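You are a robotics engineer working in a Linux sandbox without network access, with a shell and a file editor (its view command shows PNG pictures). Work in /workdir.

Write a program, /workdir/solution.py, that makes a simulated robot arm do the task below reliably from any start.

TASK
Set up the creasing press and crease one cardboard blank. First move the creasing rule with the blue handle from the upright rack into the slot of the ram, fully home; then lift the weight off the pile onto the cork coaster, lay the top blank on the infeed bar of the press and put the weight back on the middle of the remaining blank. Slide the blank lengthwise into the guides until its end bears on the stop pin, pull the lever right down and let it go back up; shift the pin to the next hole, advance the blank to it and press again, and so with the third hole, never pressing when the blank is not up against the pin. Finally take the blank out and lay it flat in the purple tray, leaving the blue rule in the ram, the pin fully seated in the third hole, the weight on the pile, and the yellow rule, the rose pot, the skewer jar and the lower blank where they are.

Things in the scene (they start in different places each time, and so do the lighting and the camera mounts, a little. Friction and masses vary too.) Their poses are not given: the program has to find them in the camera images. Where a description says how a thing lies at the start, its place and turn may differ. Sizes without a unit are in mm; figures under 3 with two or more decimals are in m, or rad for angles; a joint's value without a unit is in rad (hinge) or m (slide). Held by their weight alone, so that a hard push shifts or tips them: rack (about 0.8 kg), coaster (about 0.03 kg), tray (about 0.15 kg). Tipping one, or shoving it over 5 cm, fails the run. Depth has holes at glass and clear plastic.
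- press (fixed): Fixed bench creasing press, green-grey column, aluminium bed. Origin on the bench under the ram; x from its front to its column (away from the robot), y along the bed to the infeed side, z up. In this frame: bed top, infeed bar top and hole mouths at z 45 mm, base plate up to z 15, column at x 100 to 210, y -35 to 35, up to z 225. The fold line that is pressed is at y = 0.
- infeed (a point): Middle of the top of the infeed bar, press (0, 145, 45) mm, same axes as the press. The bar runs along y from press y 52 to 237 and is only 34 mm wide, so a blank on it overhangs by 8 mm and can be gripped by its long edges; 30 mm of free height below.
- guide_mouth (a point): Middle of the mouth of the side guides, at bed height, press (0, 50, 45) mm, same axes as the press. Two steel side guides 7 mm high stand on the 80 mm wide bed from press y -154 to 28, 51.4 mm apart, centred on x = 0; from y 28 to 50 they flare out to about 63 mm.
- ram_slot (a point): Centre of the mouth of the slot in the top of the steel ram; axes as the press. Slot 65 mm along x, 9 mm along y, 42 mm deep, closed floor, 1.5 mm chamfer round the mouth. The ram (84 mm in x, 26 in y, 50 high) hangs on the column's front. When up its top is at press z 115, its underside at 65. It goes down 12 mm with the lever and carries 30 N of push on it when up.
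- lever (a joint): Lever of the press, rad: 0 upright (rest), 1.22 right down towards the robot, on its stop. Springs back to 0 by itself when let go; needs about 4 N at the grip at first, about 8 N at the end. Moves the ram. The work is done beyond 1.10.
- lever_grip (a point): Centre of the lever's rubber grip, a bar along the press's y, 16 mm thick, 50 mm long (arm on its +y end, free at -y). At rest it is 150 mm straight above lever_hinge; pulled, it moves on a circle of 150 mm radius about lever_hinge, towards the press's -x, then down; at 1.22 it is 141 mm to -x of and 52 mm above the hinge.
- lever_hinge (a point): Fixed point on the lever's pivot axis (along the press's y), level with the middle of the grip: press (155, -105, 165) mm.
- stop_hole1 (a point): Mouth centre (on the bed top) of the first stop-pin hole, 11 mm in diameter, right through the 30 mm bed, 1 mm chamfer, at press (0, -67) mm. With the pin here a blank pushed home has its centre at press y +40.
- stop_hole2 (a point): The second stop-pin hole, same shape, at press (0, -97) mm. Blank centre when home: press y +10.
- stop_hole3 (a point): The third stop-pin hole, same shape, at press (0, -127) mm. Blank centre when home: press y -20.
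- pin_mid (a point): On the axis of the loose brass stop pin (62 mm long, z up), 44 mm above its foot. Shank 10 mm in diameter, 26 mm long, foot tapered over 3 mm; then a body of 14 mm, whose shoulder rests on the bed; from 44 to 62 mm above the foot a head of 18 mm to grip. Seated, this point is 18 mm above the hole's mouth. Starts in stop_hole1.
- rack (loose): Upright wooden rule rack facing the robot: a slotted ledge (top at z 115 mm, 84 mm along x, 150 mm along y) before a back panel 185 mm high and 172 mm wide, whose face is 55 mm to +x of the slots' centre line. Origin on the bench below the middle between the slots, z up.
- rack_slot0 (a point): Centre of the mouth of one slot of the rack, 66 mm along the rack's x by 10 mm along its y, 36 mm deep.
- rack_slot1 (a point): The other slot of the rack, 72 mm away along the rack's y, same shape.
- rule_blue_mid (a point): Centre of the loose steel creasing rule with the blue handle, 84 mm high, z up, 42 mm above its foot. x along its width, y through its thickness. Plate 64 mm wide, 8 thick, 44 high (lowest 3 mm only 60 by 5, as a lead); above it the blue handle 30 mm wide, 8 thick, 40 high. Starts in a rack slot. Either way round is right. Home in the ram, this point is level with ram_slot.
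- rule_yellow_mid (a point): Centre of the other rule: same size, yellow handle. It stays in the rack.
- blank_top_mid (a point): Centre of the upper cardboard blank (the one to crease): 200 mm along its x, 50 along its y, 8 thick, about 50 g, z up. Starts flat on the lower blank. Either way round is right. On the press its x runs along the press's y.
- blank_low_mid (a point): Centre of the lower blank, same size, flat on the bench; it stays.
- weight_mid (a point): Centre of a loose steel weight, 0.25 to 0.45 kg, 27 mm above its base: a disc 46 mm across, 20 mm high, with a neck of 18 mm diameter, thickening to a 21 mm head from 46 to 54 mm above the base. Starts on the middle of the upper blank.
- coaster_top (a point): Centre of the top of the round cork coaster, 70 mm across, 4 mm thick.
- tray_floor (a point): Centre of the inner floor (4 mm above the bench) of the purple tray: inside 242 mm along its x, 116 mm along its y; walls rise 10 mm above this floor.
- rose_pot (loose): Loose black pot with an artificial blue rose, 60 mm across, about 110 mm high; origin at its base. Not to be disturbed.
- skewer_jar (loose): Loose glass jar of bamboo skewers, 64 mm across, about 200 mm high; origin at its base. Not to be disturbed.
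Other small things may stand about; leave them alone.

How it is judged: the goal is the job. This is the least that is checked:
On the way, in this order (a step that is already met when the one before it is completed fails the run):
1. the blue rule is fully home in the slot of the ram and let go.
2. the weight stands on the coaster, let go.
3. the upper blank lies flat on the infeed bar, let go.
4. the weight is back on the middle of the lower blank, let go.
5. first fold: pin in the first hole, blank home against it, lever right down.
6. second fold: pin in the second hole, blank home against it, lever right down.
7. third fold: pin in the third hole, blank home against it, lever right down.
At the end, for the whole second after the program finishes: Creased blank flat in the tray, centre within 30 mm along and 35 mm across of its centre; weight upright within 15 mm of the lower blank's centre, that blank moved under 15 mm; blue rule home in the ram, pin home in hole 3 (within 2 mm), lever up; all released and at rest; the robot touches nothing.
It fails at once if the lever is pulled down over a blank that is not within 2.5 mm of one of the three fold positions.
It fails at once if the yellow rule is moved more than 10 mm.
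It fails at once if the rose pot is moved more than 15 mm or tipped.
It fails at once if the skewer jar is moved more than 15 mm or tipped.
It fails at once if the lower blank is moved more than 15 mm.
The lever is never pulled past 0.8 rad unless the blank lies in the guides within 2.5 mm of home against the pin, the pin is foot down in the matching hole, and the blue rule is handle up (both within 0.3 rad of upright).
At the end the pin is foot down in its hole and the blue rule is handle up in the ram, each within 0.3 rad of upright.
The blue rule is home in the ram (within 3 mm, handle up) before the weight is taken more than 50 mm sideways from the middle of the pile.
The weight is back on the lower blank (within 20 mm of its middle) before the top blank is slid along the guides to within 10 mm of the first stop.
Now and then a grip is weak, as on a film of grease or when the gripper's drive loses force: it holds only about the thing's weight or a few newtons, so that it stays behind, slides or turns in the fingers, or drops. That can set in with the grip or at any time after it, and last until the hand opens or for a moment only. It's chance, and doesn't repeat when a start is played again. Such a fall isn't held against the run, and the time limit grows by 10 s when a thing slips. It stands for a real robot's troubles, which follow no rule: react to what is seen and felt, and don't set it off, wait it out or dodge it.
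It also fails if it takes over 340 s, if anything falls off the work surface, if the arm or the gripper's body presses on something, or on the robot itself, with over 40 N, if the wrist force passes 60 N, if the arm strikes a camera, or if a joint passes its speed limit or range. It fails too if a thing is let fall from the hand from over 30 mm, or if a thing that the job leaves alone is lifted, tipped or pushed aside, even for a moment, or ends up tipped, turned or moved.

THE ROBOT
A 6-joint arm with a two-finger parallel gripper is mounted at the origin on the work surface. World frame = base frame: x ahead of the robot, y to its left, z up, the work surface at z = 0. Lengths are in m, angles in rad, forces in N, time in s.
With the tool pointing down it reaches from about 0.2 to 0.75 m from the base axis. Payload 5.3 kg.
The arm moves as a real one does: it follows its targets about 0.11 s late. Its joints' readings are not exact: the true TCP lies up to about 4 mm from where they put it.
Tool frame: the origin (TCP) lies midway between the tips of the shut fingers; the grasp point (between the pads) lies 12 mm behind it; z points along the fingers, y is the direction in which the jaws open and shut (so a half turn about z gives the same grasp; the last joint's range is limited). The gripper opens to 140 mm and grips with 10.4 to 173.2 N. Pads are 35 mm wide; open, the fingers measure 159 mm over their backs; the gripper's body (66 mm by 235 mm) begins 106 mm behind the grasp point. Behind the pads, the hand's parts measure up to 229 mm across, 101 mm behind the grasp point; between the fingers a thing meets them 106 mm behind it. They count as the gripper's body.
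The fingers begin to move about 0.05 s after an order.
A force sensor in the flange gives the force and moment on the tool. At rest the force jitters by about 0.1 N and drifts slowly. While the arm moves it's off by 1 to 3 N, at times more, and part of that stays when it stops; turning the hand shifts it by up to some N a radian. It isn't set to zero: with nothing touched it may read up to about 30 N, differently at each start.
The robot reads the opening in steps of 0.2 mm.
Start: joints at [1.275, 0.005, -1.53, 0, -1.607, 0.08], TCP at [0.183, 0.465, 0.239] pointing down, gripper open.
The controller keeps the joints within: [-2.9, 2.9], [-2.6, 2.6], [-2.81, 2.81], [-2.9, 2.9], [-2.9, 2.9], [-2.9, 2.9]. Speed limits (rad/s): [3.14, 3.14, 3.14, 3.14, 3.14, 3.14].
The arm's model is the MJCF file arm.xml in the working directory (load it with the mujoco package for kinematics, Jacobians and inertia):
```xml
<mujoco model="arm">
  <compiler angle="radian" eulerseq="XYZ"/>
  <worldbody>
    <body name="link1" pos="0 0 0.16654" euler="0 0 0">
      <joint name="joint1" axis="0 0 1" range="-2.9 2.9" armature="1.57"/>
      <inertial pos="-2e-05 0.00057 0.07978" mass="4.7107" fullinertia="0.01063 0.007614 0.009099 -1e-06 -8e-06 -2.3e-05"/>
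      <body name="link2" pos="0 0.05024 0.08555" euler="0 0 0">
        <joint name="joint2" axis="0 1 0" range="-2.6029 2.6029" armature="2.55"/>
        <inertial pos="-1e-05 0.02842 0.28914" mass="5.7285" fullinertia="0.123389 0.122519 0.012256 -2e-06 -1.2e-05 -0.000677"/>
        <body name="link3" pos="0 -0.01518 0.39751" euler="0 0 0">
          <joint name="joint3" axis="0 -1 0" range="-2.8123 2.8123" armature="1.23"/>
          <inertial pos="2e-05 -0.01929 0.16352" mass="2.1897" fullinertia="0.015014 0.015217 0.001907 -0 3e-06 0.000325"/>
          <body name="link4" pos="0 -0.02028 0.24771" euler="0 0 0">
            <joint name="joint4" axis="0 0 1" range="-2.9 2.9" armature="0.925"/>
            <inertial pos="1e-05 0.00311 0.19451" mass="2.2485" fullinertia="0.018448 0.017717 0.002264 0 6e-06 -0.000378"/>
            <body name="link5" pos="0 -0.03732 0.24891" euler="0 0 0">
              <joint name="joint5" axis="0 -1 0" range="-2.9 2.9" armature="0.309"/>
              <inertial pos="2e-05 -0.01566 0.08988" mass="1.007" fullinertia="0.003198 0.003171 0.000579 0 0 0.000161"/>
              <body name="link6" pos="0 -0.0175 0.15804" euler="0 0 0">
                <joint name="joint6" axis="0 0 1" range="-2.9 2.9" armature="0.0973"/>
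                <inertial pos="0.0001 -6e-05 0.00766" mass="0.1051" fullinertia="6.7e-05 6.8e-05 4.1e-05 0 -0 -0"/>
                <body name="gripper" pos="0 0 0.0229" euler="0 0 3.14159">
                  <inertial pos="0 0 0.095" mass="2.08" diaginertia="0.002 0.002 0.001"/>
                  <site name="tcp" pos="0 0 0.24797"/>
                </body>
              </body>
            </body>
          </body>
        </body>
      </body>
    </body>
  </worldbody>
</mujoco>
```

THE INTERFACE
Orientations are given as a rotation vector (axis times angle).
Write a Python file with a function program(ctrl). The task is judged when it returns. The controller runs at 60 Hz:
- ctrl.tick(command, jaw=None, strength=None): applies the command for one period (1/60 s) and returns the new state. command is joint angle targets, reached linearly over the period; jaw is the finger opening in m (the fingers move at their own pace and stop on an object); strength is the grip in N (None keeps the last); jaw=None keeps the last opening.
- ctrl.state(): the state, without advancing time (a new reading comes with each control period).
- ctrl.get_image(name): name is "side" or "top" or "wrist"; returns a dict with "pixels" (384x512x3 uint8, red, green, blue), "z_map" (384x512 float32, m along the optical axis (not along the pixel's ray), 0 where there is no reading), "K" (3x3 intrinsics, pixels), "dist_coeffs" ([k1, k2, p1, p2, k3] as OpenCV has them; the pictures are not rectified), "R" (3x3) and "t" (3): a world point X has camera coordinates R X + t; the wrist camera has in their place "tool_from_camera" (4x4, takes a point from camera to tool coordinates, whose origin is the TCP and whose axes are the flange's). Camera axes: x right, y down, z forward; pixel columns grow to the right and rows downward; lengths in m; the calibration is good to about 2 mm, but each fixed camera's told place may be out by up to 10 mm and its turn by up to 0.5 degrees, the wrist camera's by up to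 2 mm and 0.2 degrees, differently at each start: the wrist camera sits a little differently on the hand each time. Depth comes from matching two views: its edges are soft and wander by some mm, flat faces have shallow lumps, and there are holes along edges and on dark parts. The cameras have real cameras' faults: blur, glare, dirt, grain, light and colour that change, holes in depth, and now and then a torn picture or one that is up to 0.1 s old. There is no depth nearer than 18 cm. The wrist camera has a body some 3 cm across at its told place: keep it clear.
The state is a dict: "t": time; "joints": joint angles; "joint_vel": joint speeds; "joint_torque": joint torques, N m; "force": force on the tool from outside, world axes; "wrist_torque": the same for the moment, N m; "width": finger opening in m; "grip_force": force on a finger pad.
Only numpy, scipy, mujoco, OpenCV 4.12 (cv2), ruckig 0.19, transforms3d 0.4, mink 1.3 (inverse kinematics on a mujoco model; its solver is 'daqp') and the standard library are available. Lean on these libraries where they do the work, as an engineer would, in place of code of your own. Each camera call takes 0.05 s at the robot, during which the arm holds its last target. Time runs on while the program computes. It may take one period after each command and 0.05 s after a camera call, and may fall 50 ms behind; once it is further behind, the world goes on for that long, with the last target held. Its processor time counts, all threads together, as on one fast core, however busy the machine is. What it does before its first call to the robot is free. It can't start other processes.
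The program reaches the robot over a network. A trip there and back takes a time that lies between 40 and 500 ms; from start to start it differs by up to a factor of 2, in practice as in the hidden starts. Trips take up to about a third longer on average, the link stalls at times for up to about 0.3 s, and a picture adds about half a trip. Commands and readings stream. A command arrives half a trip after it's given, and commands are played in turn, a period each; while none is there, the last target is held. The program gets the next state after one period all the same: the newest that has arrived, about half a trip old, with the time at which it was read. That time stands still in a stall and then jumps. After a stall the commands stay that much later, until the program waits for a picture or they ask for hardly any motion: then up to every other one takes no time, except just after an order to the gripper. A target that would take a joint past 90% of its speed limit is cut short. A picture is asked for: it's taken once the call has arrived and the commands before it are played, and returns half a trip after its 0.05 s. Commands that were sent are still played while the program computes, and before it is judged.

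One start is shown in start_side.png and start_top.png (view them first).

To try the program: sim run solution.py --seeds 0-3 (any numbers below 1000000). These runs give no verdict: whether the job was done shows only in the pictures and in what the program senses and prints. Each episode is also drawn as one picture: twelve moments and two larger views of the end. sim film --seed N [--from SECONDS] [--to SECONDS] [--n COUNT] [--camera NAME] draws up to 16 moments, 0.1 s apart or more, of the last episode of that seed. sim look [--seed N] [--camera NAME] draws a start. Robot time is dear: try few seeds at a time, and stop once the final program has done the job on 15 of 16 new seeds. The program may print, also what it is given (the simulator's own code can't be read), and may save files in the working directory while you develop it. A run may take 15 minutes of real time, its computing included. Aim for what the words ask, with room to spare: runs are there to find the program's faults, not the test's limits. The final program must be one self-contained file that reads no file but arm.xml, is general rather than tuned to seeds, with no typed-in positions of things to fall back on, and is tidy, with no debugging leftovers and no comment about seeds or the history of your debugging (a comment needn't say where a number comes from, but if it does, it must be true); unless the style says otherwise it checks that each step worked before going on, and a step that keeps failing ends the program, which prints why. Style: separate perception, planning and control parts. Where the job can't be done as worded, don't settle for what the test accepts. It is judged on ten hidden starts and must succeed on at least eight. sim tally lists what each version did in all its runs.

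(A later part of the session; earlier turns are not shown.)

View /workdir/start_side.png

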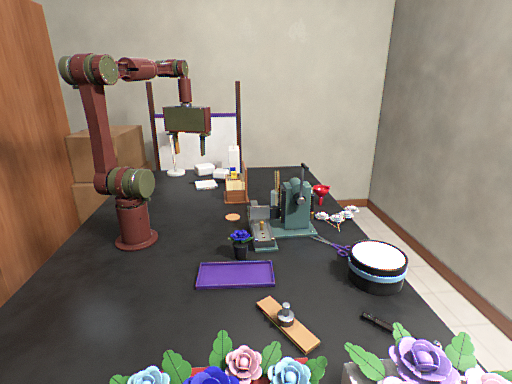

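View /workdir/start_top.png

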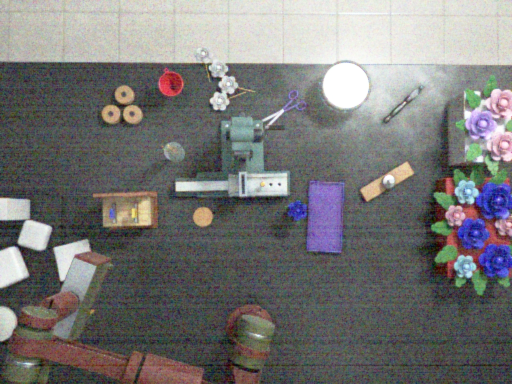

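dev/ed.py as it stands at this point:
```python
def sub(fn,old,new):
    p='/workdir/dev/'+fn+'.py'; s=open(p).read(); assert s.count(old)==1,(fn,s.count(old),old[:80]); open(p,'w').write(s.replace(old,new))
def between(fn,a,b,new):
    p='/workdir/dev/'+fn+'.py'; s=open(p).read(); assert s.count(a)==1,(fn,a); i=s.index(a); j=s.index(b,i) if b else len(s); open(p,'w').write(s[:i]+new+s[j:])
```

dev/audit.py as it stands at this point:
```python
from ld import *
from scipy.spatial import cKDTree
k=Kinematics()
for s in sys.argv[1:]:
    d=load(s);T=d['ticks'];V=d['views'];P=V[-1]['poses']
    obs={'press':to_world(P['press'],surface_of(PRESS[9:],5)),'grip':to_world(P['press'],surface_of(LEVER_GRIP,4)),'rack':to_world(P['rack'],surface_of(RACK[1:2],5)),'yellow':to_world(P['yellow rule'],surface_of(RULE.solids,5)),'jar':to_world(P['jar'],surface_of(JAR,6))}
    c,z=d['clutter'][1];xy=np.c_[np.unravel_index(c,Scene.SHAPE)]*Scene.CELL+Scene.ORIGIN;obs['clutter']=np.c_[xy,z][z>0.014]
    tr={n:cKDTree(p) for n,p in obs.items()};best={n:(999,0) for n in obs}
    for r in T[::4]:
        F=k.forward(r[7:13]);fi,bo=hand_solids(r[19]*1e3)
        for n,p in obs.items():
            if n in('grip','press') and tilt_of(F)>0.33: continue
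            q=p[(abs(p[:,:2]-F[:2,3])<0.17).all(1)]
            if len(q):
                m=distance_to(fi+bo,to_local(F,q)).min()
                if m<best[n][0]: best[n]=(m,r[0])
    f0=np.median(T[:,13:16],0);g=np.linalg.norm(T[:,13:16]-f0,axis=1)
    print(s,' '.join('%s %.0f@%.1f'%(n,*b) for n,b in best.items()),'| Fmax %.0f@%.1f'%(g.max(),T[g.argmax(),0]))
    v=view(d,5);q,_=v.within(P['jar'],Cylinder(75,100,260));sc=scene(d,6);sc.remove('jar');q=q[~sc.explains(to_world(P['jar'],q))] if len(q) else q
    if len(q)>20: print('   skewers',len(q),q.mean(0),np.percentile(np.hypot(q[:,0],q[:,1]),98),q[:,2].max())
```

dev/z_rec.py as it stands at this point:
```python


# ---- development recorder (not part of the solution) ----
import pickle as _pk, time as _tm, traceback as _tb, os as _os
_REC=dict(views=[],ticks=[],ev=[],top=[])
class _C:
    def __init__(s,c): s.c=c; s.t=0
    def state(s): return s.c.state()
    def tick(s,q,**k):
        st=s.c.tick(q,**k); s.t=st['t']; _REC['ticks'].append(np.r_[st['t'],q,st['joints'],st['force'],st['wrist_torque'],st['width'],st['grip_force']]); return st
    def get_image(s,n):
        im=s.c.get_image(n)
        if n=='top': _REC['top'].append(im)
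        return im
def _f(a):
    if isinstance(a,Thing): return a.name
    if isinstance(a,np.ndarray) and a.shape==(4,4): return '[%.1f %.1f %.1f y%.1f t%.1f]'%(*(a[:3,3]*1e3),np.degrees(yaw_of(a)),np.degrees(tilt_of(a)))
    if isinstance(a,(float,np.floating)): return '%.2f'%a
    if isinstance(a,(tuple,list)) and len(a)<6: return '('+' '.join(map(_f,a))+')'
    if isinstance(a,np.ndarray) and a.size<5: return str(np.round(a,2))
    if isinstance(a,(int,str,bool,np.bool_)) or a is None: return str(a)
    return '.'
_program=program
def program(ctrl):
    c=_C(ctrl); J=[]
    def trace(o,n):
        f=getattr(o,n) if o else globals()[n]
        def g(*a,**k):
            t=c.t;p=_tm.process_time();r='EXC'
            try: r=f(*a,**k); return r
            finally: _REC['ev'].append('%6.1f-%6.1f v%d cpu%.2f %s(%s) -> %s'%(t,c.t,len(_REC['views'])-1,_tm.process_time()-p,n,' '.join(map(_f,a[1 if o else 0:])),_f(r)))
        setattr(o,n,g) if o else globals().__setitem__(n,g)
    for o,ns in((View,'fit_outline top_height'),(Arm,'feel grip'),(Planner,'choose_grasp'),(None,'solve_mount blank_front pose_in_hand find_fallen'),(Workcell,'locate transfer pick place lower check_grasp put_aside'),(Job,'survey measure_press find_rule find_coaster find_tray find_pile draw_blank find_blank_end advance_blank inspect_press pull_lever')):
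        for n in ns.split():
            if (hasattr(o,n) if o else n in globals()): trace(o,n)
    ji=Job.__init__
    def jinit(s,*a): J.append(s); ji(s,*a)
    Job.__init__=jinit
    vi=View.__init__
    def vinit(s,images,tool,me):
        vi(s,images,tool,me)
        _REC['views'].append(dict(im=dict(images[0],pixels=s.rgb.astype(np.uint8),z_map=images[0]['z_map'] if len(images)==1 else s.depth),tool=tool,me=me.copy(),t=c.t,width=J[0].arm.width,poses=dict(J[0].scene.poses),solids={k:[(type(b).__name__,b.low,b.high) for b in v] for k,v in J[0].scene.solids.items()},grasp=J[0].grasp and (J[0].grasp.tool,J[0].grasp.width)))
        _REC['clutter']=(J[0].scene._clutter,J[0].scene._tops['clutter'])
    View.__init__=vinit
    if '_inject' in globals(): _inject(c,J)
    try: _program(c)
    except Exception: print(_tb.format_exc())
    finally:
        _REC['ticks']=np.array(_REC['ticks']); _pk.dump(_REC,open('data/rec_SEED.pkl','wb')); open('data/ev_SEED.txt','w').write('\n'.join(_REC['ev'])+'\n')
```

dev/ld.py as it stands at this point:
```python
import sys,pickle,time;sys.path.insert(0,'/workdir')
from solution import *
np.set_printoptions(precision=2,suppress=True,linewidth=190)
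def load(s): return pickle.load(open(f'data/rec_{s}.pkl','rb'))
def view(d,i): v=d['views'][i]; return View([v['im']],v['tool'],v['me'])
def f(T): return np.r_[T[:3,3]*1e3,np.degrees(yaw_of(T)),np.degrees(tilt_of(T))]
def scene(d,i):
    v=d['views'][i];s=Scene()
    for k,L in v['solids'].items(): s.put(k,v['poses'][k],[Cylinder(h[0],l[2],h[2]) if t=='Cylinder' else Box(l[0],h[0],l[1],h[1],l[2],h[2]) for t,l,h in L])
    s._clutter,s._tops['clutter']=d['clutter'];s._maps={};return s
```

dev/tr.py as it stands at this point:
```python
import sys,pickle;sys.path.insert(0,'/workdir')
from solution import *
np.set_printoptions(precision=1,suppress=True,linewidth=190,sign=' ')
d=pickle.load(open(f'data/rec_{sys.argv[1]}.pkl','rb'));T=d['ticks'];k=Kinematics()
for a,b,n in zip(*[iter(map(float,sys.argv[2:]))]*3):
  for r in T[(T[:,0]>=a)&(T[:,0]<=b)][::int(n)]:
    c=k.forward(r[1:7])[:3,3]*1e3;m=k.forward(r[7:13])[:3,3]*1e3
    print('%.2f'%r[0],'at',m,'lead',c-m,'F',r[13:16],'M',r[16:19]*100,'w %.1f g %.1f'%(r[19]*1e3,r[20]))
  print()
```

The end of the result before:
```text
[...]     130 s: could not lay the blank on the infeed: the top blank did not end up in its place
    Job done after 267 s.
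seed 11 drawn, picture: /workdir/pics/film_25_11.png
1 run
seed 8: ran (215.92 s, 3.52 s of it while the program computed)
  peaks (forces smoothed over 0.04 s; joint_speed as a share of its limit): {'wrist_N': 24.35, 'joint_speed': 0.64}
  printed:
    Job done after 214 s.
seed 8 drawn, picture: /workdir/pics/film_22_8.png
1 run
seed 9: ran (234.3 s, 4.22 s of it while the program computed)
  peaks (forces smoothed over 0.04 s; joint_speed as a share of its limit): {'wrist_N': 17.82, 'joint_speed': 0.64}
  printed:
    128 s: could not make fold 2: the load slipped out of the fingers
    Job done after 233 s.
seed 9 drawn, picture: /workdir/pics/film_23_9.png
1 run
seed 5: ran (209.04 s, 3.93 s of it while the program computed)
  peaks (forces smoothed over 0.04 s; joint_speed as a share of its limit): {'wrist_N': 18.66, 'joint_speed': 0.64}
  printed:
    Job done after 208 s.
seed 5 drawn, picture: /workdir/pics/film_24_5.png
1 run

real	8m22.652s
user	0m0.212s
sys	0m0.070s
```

```bash
cd /workdir; python - <<'E'
import sys;sys.path.insert(0,'dev')
from ed import *
between('z_rec',"        _REC['ticks']=np.array",None,'''        open('data/ev_SEED.txt','w').write('\\n'.join(_REC['ev'])+'\\n')
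        for v in _REC['views']:
            im=v['im']; im['pixels']=cv2.imencode('.png',im['pixels'])[1]; im['z_map']=cv2.imencode('.png',np.clip(im['z_map']*2e4+.5,0,65535).astype(np.uint16))[1]
        _REC['ticks']=np.array(_REC['ticks']); _pk.dump(_REC,open('data/rec_SEED.pkl','wb'))
''')
sub('ld',"def load(s): return pickle.load(open(f'data/rec_{s}.pkl','rb'))","""def load(s):
    d=pickle.load(open(f'data/rec_{s}.pkl','rb'))
    for v in d['views']:
        im=v['im']
        if im['pixels'].ndim==1: im['pixels']=cv2.imdecode(im['pixels'],-1);im['z_map']=cv2.imdecode(im['z_map'],-1).astype(np.float32)/2e4
    return d""")
sub('vw',"d=pickle.load(open(f'data/rec_{sys.argv[1]}.pkl','rb'))","from ld import load\nd=load(sys.argv[1])")
E
ls -la data/rec_11.pkl; awk -F- '$1>120 && $1<165' data/ev_9.txt | cut -c1-190; python dev/audit.py 8 9 5; python dev/tr.py 9 125 128.5 6;  sim film --seed 11 --from 74 --to 134 --n 16 --camera wrist; sim film --seed 9 --from 126 --to 156 --n 16 --camera wrist
```

```text
-rw-r--r-- 1 agent agent 67108864 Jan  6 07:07 data/rec_11.pkl
 123.1- 123.1 v20 cpu0.00 transfer(blue rule [508.8 -12.3 73.8 y2.2 t0.0] 73 4) -> None
 123.1- 123.1 v20 cpu0.11 choose_grasp(stop pin [511.3 -79.2 19.8 y2.2 t0.0] [512.5 -109.2 19.8 y2.2 t0.0] .) -> .
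 126.3- 126.7 v20 cpu0.01 grip(18 30.00) -> True
 123.1- 127.8 v20 cpu0.24 pick(stop pin .) -> EXC
 123.1- 128.3 v20 cpu0.36 transfer(stop pin [512.5 -109.2 19.8 y2.2 t0.0] 19 3.50) -> EXC
 128.3- 128.3 v20 cpu0.00 transfer(blue rule [508.8 -12.3 73.8 y2.2 t0.0] 73 4) -> None
 130.8- 130.8 v21 cpu0.00 fit_outline([510.9 -79.2 94.3 y-117.8 t0.0] . 60 14 0) -> ([510.9 -79.2 60.8 y-117.8 t0.0] 0.00)
 130.8- 130.8 v21 cpu0.02 top_height(stop pin [510.9 -79.2 60.8 y-117.8 t0.0] 60) -> nan
 131.6- 131.6 v22 cpu1.26 find_fallen(. . stop pin) -> [512.1 -78.7 19.8 y-91.8 t0.0]
 131.6- 131.6 v22 cpu0.00 fit_outline([512.1 -78.7 19.8 y-91.8 t0.0] . 18.60 14 0) -> ([511.1 -79.9 19.8 y-91.8 t0.0] 1.00)
 131.6- 131.6 v22 cpu0.02 top_height(stop pin [511.1 -79.9 19.8 y-91.8 t0.0] 18.60) -> 80.82
 128.3- 131.6 v22 cpu1.56 locate(stop pin) -> .
 131.6- 131.6 v22 cpu0.10 choose_grasp(stop pin [511.1 -79.9 19.8 y-91.8 t0.0] [512.5 -109.2 19.8 y2.2 t0.0] .) -> .
 135.0- 135.4 v22 cpu0.01 grip(18 30.00) -> True
 137.1- 137.1 v23 cpu0.02 pose_in_hand(. . stop pin .) -> None
 136.4- 137.1 v23 cpu0.09 check_grasp(stop pin) -> 0.00
 131.6- 137.1 v23 cpu0.30 pick(stop pin .) -> None
 139.4- 139.4 v24 cpu0.02 pose_in_hand(. . stop pin .) -> None
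 138.2- 139.4 v24 cpu0.11 check_grasp(stop pin) -> 0.00
 140.1- 143.8 v24 cpu0.25 feel((0 0 -1) ((10 7) (27.50 20) (33.00 5)) 8.00) -> 30.09
 140.1- 143.8 v24 cpu0.25 lower(stop pin [512.5 -109.2 19.8 y2.2 t0.0]) -> True
 137.1- 145.1 v24 cpu0.57 place(stop pin [512.5 -109.2 19.8 y2.2 t0.0] 19) -> None
 146.9- 146.9 v25 cpu0.00 fit_outline([512.5 -109.2 19.8 y2.2 t0.0] . 19 14 0) -> ([512.7 -109.7 19.7 y2.2 t0.0] 1.00)
 146.9- 146.9 v25 cpu0.02 top_height(stop pin [512.7 -109.7 19.7 y2.2 t0.0] 19) -> 80.89
 145.1- 146.9 v25 cpu0.15 locate(stop pin) -> .
 128.3- 146.9 v25 cpu2.66 transfer(stop pin [512.5 -109.2 19.8 y2.2 t0.0] 19 3.50) -> .
 149.3- 152.4 v25 cpu0.19 feel([ 0.04 -1.   -0.  ] ((34.00 45) (43.00 6)) 5.00) -> 39.31
 146.9- 153.1 v25 cpu0.32 advance_blank(1) -> None
 156.6- 156.6 v26 cpu0.02 top_height(blue rule [508.8 -12.3 0.8 y2.2 t0.0] 73) -> 156.64
 156.6- 156.6 v26 cpu0.01 top_height(stop pin [512.5 -109.2 19.8 y2.2 t0.0] 19) -> 80.91
 156.6- 156.6 v26 cpu0.01 fit_outline([508.8 -12.3 0.8 y2.2 t0.0] .) -> ([508.9 -12.2 0.7 y2.2 t0.0] 0.30)
 156.6- 156.6 v26 cpu0.00 fit_outline([512.3 -102.1 0.7 y2.2 t0.0] .) -> ([512.3 -102.3 0.8 y2.2 t0.0] 1.00)
 156.6- 156.6 v26 cpu0.02 blank_front(. [508.9 -12.2 0.7 y2.2 t0.0]) -> -90.16
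 153.1- 156.6 v26 cpu0.26 inspect_press(1) -> None
 161.6- 163.5 v26 cpu0.12 feel([-0.34 -0.01 -0.94] ((12 7)) 4.00) -> 4.83
 156.6- 166.1 v26 cpu0.41 pull_lever() -> None
8 press 7@41.3 grip 20@77.2 rack 25@24.6 yellow 45@27.4 jar 83@24.4 clutter 17@76.0 | Fmax 25@22.1
9 press 7@41.0 grip 20@47.9 rack 24@24.5 yellow 44@86.7 jar 14@97.5 clutter 28@74.0 | Fmax 21@121.2
5 press 7@39.6 grip 16@46.5 rack 26@23.5 yellow 45@25.9 jar 25@95.6 clutter 16@54.7 | Fmax 20@126.7
125.00 at [511.  -80.4 109.1] lead [  0.4   1.2 -13.3] F [-9.3 -0.  -8.8] M [-6.1  6.2  5.9] w 31.1 g 0.0
125.10 at [511.1 -80.2  99.9] lead [ 0.3  1.  -4.6] F [-9.6 -0.3 -6.7] M [-5.7  3.3  6. ] w 31.1 g 0.0
125.21 at [511.6 -79.9  97.7] lead [-0.3  0.7 -4.7] F [-9.7 -0.3 -5.2] M [-3.9  2.2  6.1] w 31.1 g 0.0
125.30 at [511.9 -79.7  96.6] lead [-0.5  0.5 -8. ] F [-9.6  0.  -5.2] M [-5.   2.5  5.1] w 31.1 g 0.0
125.40 at [511.8 -79.4  94.1] lead [ -0.5   0.2 -11.7] F [-10.   -0.3  -5.2] M [-4.8  3.1  6.2] w 31.1 g 0.0
125.50 at [511.6 -79.3  90.1] lead [ -0.3   0.1 -14.7] F [-9.5 -1.5 -4.9] M [-4.2  4.1  5. ] w 31.1 g 0.0
125.61 at [511.5 -79.2  83.5] lead [ -0.2   0.  -14.8] F [-9.9 -0.3 -4.9] M [-5.5  2.9  5.7] w 31.1 g 0.0
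125.71 at [511.3 -79.2  76.4] lead [  0.  -0. -13.] F [-9.9 -0.8 -4.7] M [-5.2  3.   5.2] w 31.1 g 0.0
125.80 at [511.2 -79.2  70.1] lead [  0.1  -0.  -10. ] F [-9.7 -1.7 -4.9] M [-6.1  3.7  5.1] w 31.1 g 0.0
125.91 at [511.1 -79.2  64. ] lead [ 0.2 -0.  -5.1] F [-9.5 -0.7 -5.7] M [-4.9  3.8  5.9] w 31.1 g 0.0
126.00 at [511.1 -79.2  60.7] lead [ 0.2 -0.  -1.9] F [-9.4 -0.8 -5.9] M [-4.7  3.3  5.1] w 31.1 g 0.0
126.01 at [511.2 -79.2  60.5] lead [ 0.2 -0.  -1.7] F [-9.9 -1.2 -5.3] M [-4.8  3.1  4.7] w 31.1 g 0.0
126.20 at [511.3 -79.2  58.8] lead [-0. -0. -0.] F [-9.4 -0.7 -5.5] M [-5.1  3.4  6. ] w 31.1 g 0.0
126.31 at [511.4 -79.2  58.8] lead [-0.1  0.  -0. ] F [-9.2 -0.7 -5.3] M [-5.8  4.2  5.2] w 31.1 g 0.0
126.41 at [511.4 -79.2  58.9] lead [-0.1 -0.  -0.1] F [-9.4 -0.6 -5.3] M [-5.6  4.   5.5] w 31.1 g 0.0
126.51 at [511.4 -79.2  58.8] lead [-0.  0. -0.] F [-9.8 -0.7 -5.5] M [-5.5  2.8  5.4] w 20.9 g 0.0
126.60 at [511.4 -79.2  58.8] lead [-0.1  0.  -0. ] F [-9.6 -0.8 -5.3] M [-7.9  4.7  5.7] w 17.3 g 30.0
126.70 at [511.4 -79.2  58.8] lead [-0.1  0.   0. ] F [-9.5 -0.8 -5.1] M [-7.3  3.7  5.4] w 17.3 g 30.0
126.80 at [511.4 -79.2  58.8] lead [-0.1  0.   0.6] F [-9.5 -1.  -5.1] M [-8.1  4.7  5.2] w 17.3 g 30.0
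126.91 at [511.4 -79.2  58.8] lead [-0.1  0.   2.9] F [-9.6 -1.  -5.1] M [-7.7  3.8  5.1] w 17.3 g 30.0
127.00 at [511.4 -79.2  58.8] lead [-0.1  0.   6.9] F [-9.3 -0.6 -5. ] M [-7.8  5.2  5. ] w 17.3 g 30.0
127.09 at [511.4 -79.2  58.9] lead [-0.1  0.  12.5] F [-9.4 -0.8 -5.3] M [-7.5  4.5  5.2] w 17.3 g 30.0
127.20 at [510.4 -79.1  59.7] lead [ 0.9 -0.1 17.6] F [-4.4 -0.9 -7.6] M [ -18.3 -143.4    6.4] w 17.3 g 30.0
127.30 at [510.4 -79.1  64.9] lead [ 0.9 -0.1 18.4] F [-4.  -0.  -7.5] M [ -21.  -132.6    6.2] w 17.3 g 30.0
127.40 at [510.3 -79.1  71.8] lead [ 1.  -0.1 17.3] F [-4.9 -1.2 -7.2] M [ -24.  -113.7    6.7] w 17.3 g 30.0
127.48 at [509.5 -79.1  77.6] lead [ 1.8 -0.1 16.2] F [-9.6 -1.  -7.6] M [-16.9 -15.6   4.7] w 17.9 g 3.8
127.60 at [510.1 -79.1  85.9] lead [ 1.2 -0.1 10.7] F [-10.4  -1.4  -5.5] M [-5.7  3.3  5.9] w 16.8 g 0.0
127.70 at [510.7 -79.1  91.7] lead [ 0.6 -0.1  5.7] F [-9.9 -0.3 -5.5] M [-5.5  3.1  5.7] w 2.1 g 0.0
127.81 at [511.1 -79.2  95.8] lead [ 0.2 -0.   1.7] F [-9.1 -0.6 -5. ] M [-5.6  3.7  5. ] w 0.4 g 0.0
127.90 at [511.2 -79.2  97.2] lead [ 0.1  0.   0.3] F [-10.1  -0.8  -5.7] M [-5.6  3.4  6. ] w 0.4 g 0.0
128.01 at [511.2 -79.2  97.4] lead [ 0.2 -0.   0.1] F [-9.7 -0.8 -5.7] M [-5.8  4.1  5.3] w 12.1 g 0.0
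128.10 at [511.2 -79.2  97.5] lead [ 0.2 -0.   0.1] F [-9.8 -0.4 -5.9] M [-6.1  4.6  5.5] w 16.6 g 0.0
128.19 at [511.2 -79.2  97.5] lead [ 0.1 -0.   0. ] F [-9.6 -0.6 -5.8] M [-4.7  4.5  4.9] w 17.0 g 0.0
128.30 at [511.3 -79.2  97.5] lead [ 0.1 -0.   0. ] F [-9.1 -1.  -5.6] M [-5.1  3.7  5.7] w 17.3 g 0.0
128.40 at [511.3 -79.2  97.6] lead [ 0.1 -0.   0.3] F [-9.6 -0.8 -5.9] M [-5.6  4.8  5.2] w 17.3 g 0.0
128.50 at [511.3 -79.2  97.5] lead [ 0.  -0.   5.3] F [-9.9 -0.5 -5.9] M [-6.1  4.5  5. ] w 17.3 g 0.0

picture: /workdir/pics/part_1_11.png
picture: /workdir/pics/part_2_9.png
```

View /workdir/pics/part_1_11.png

View /workdir/pics/film_25_11.png

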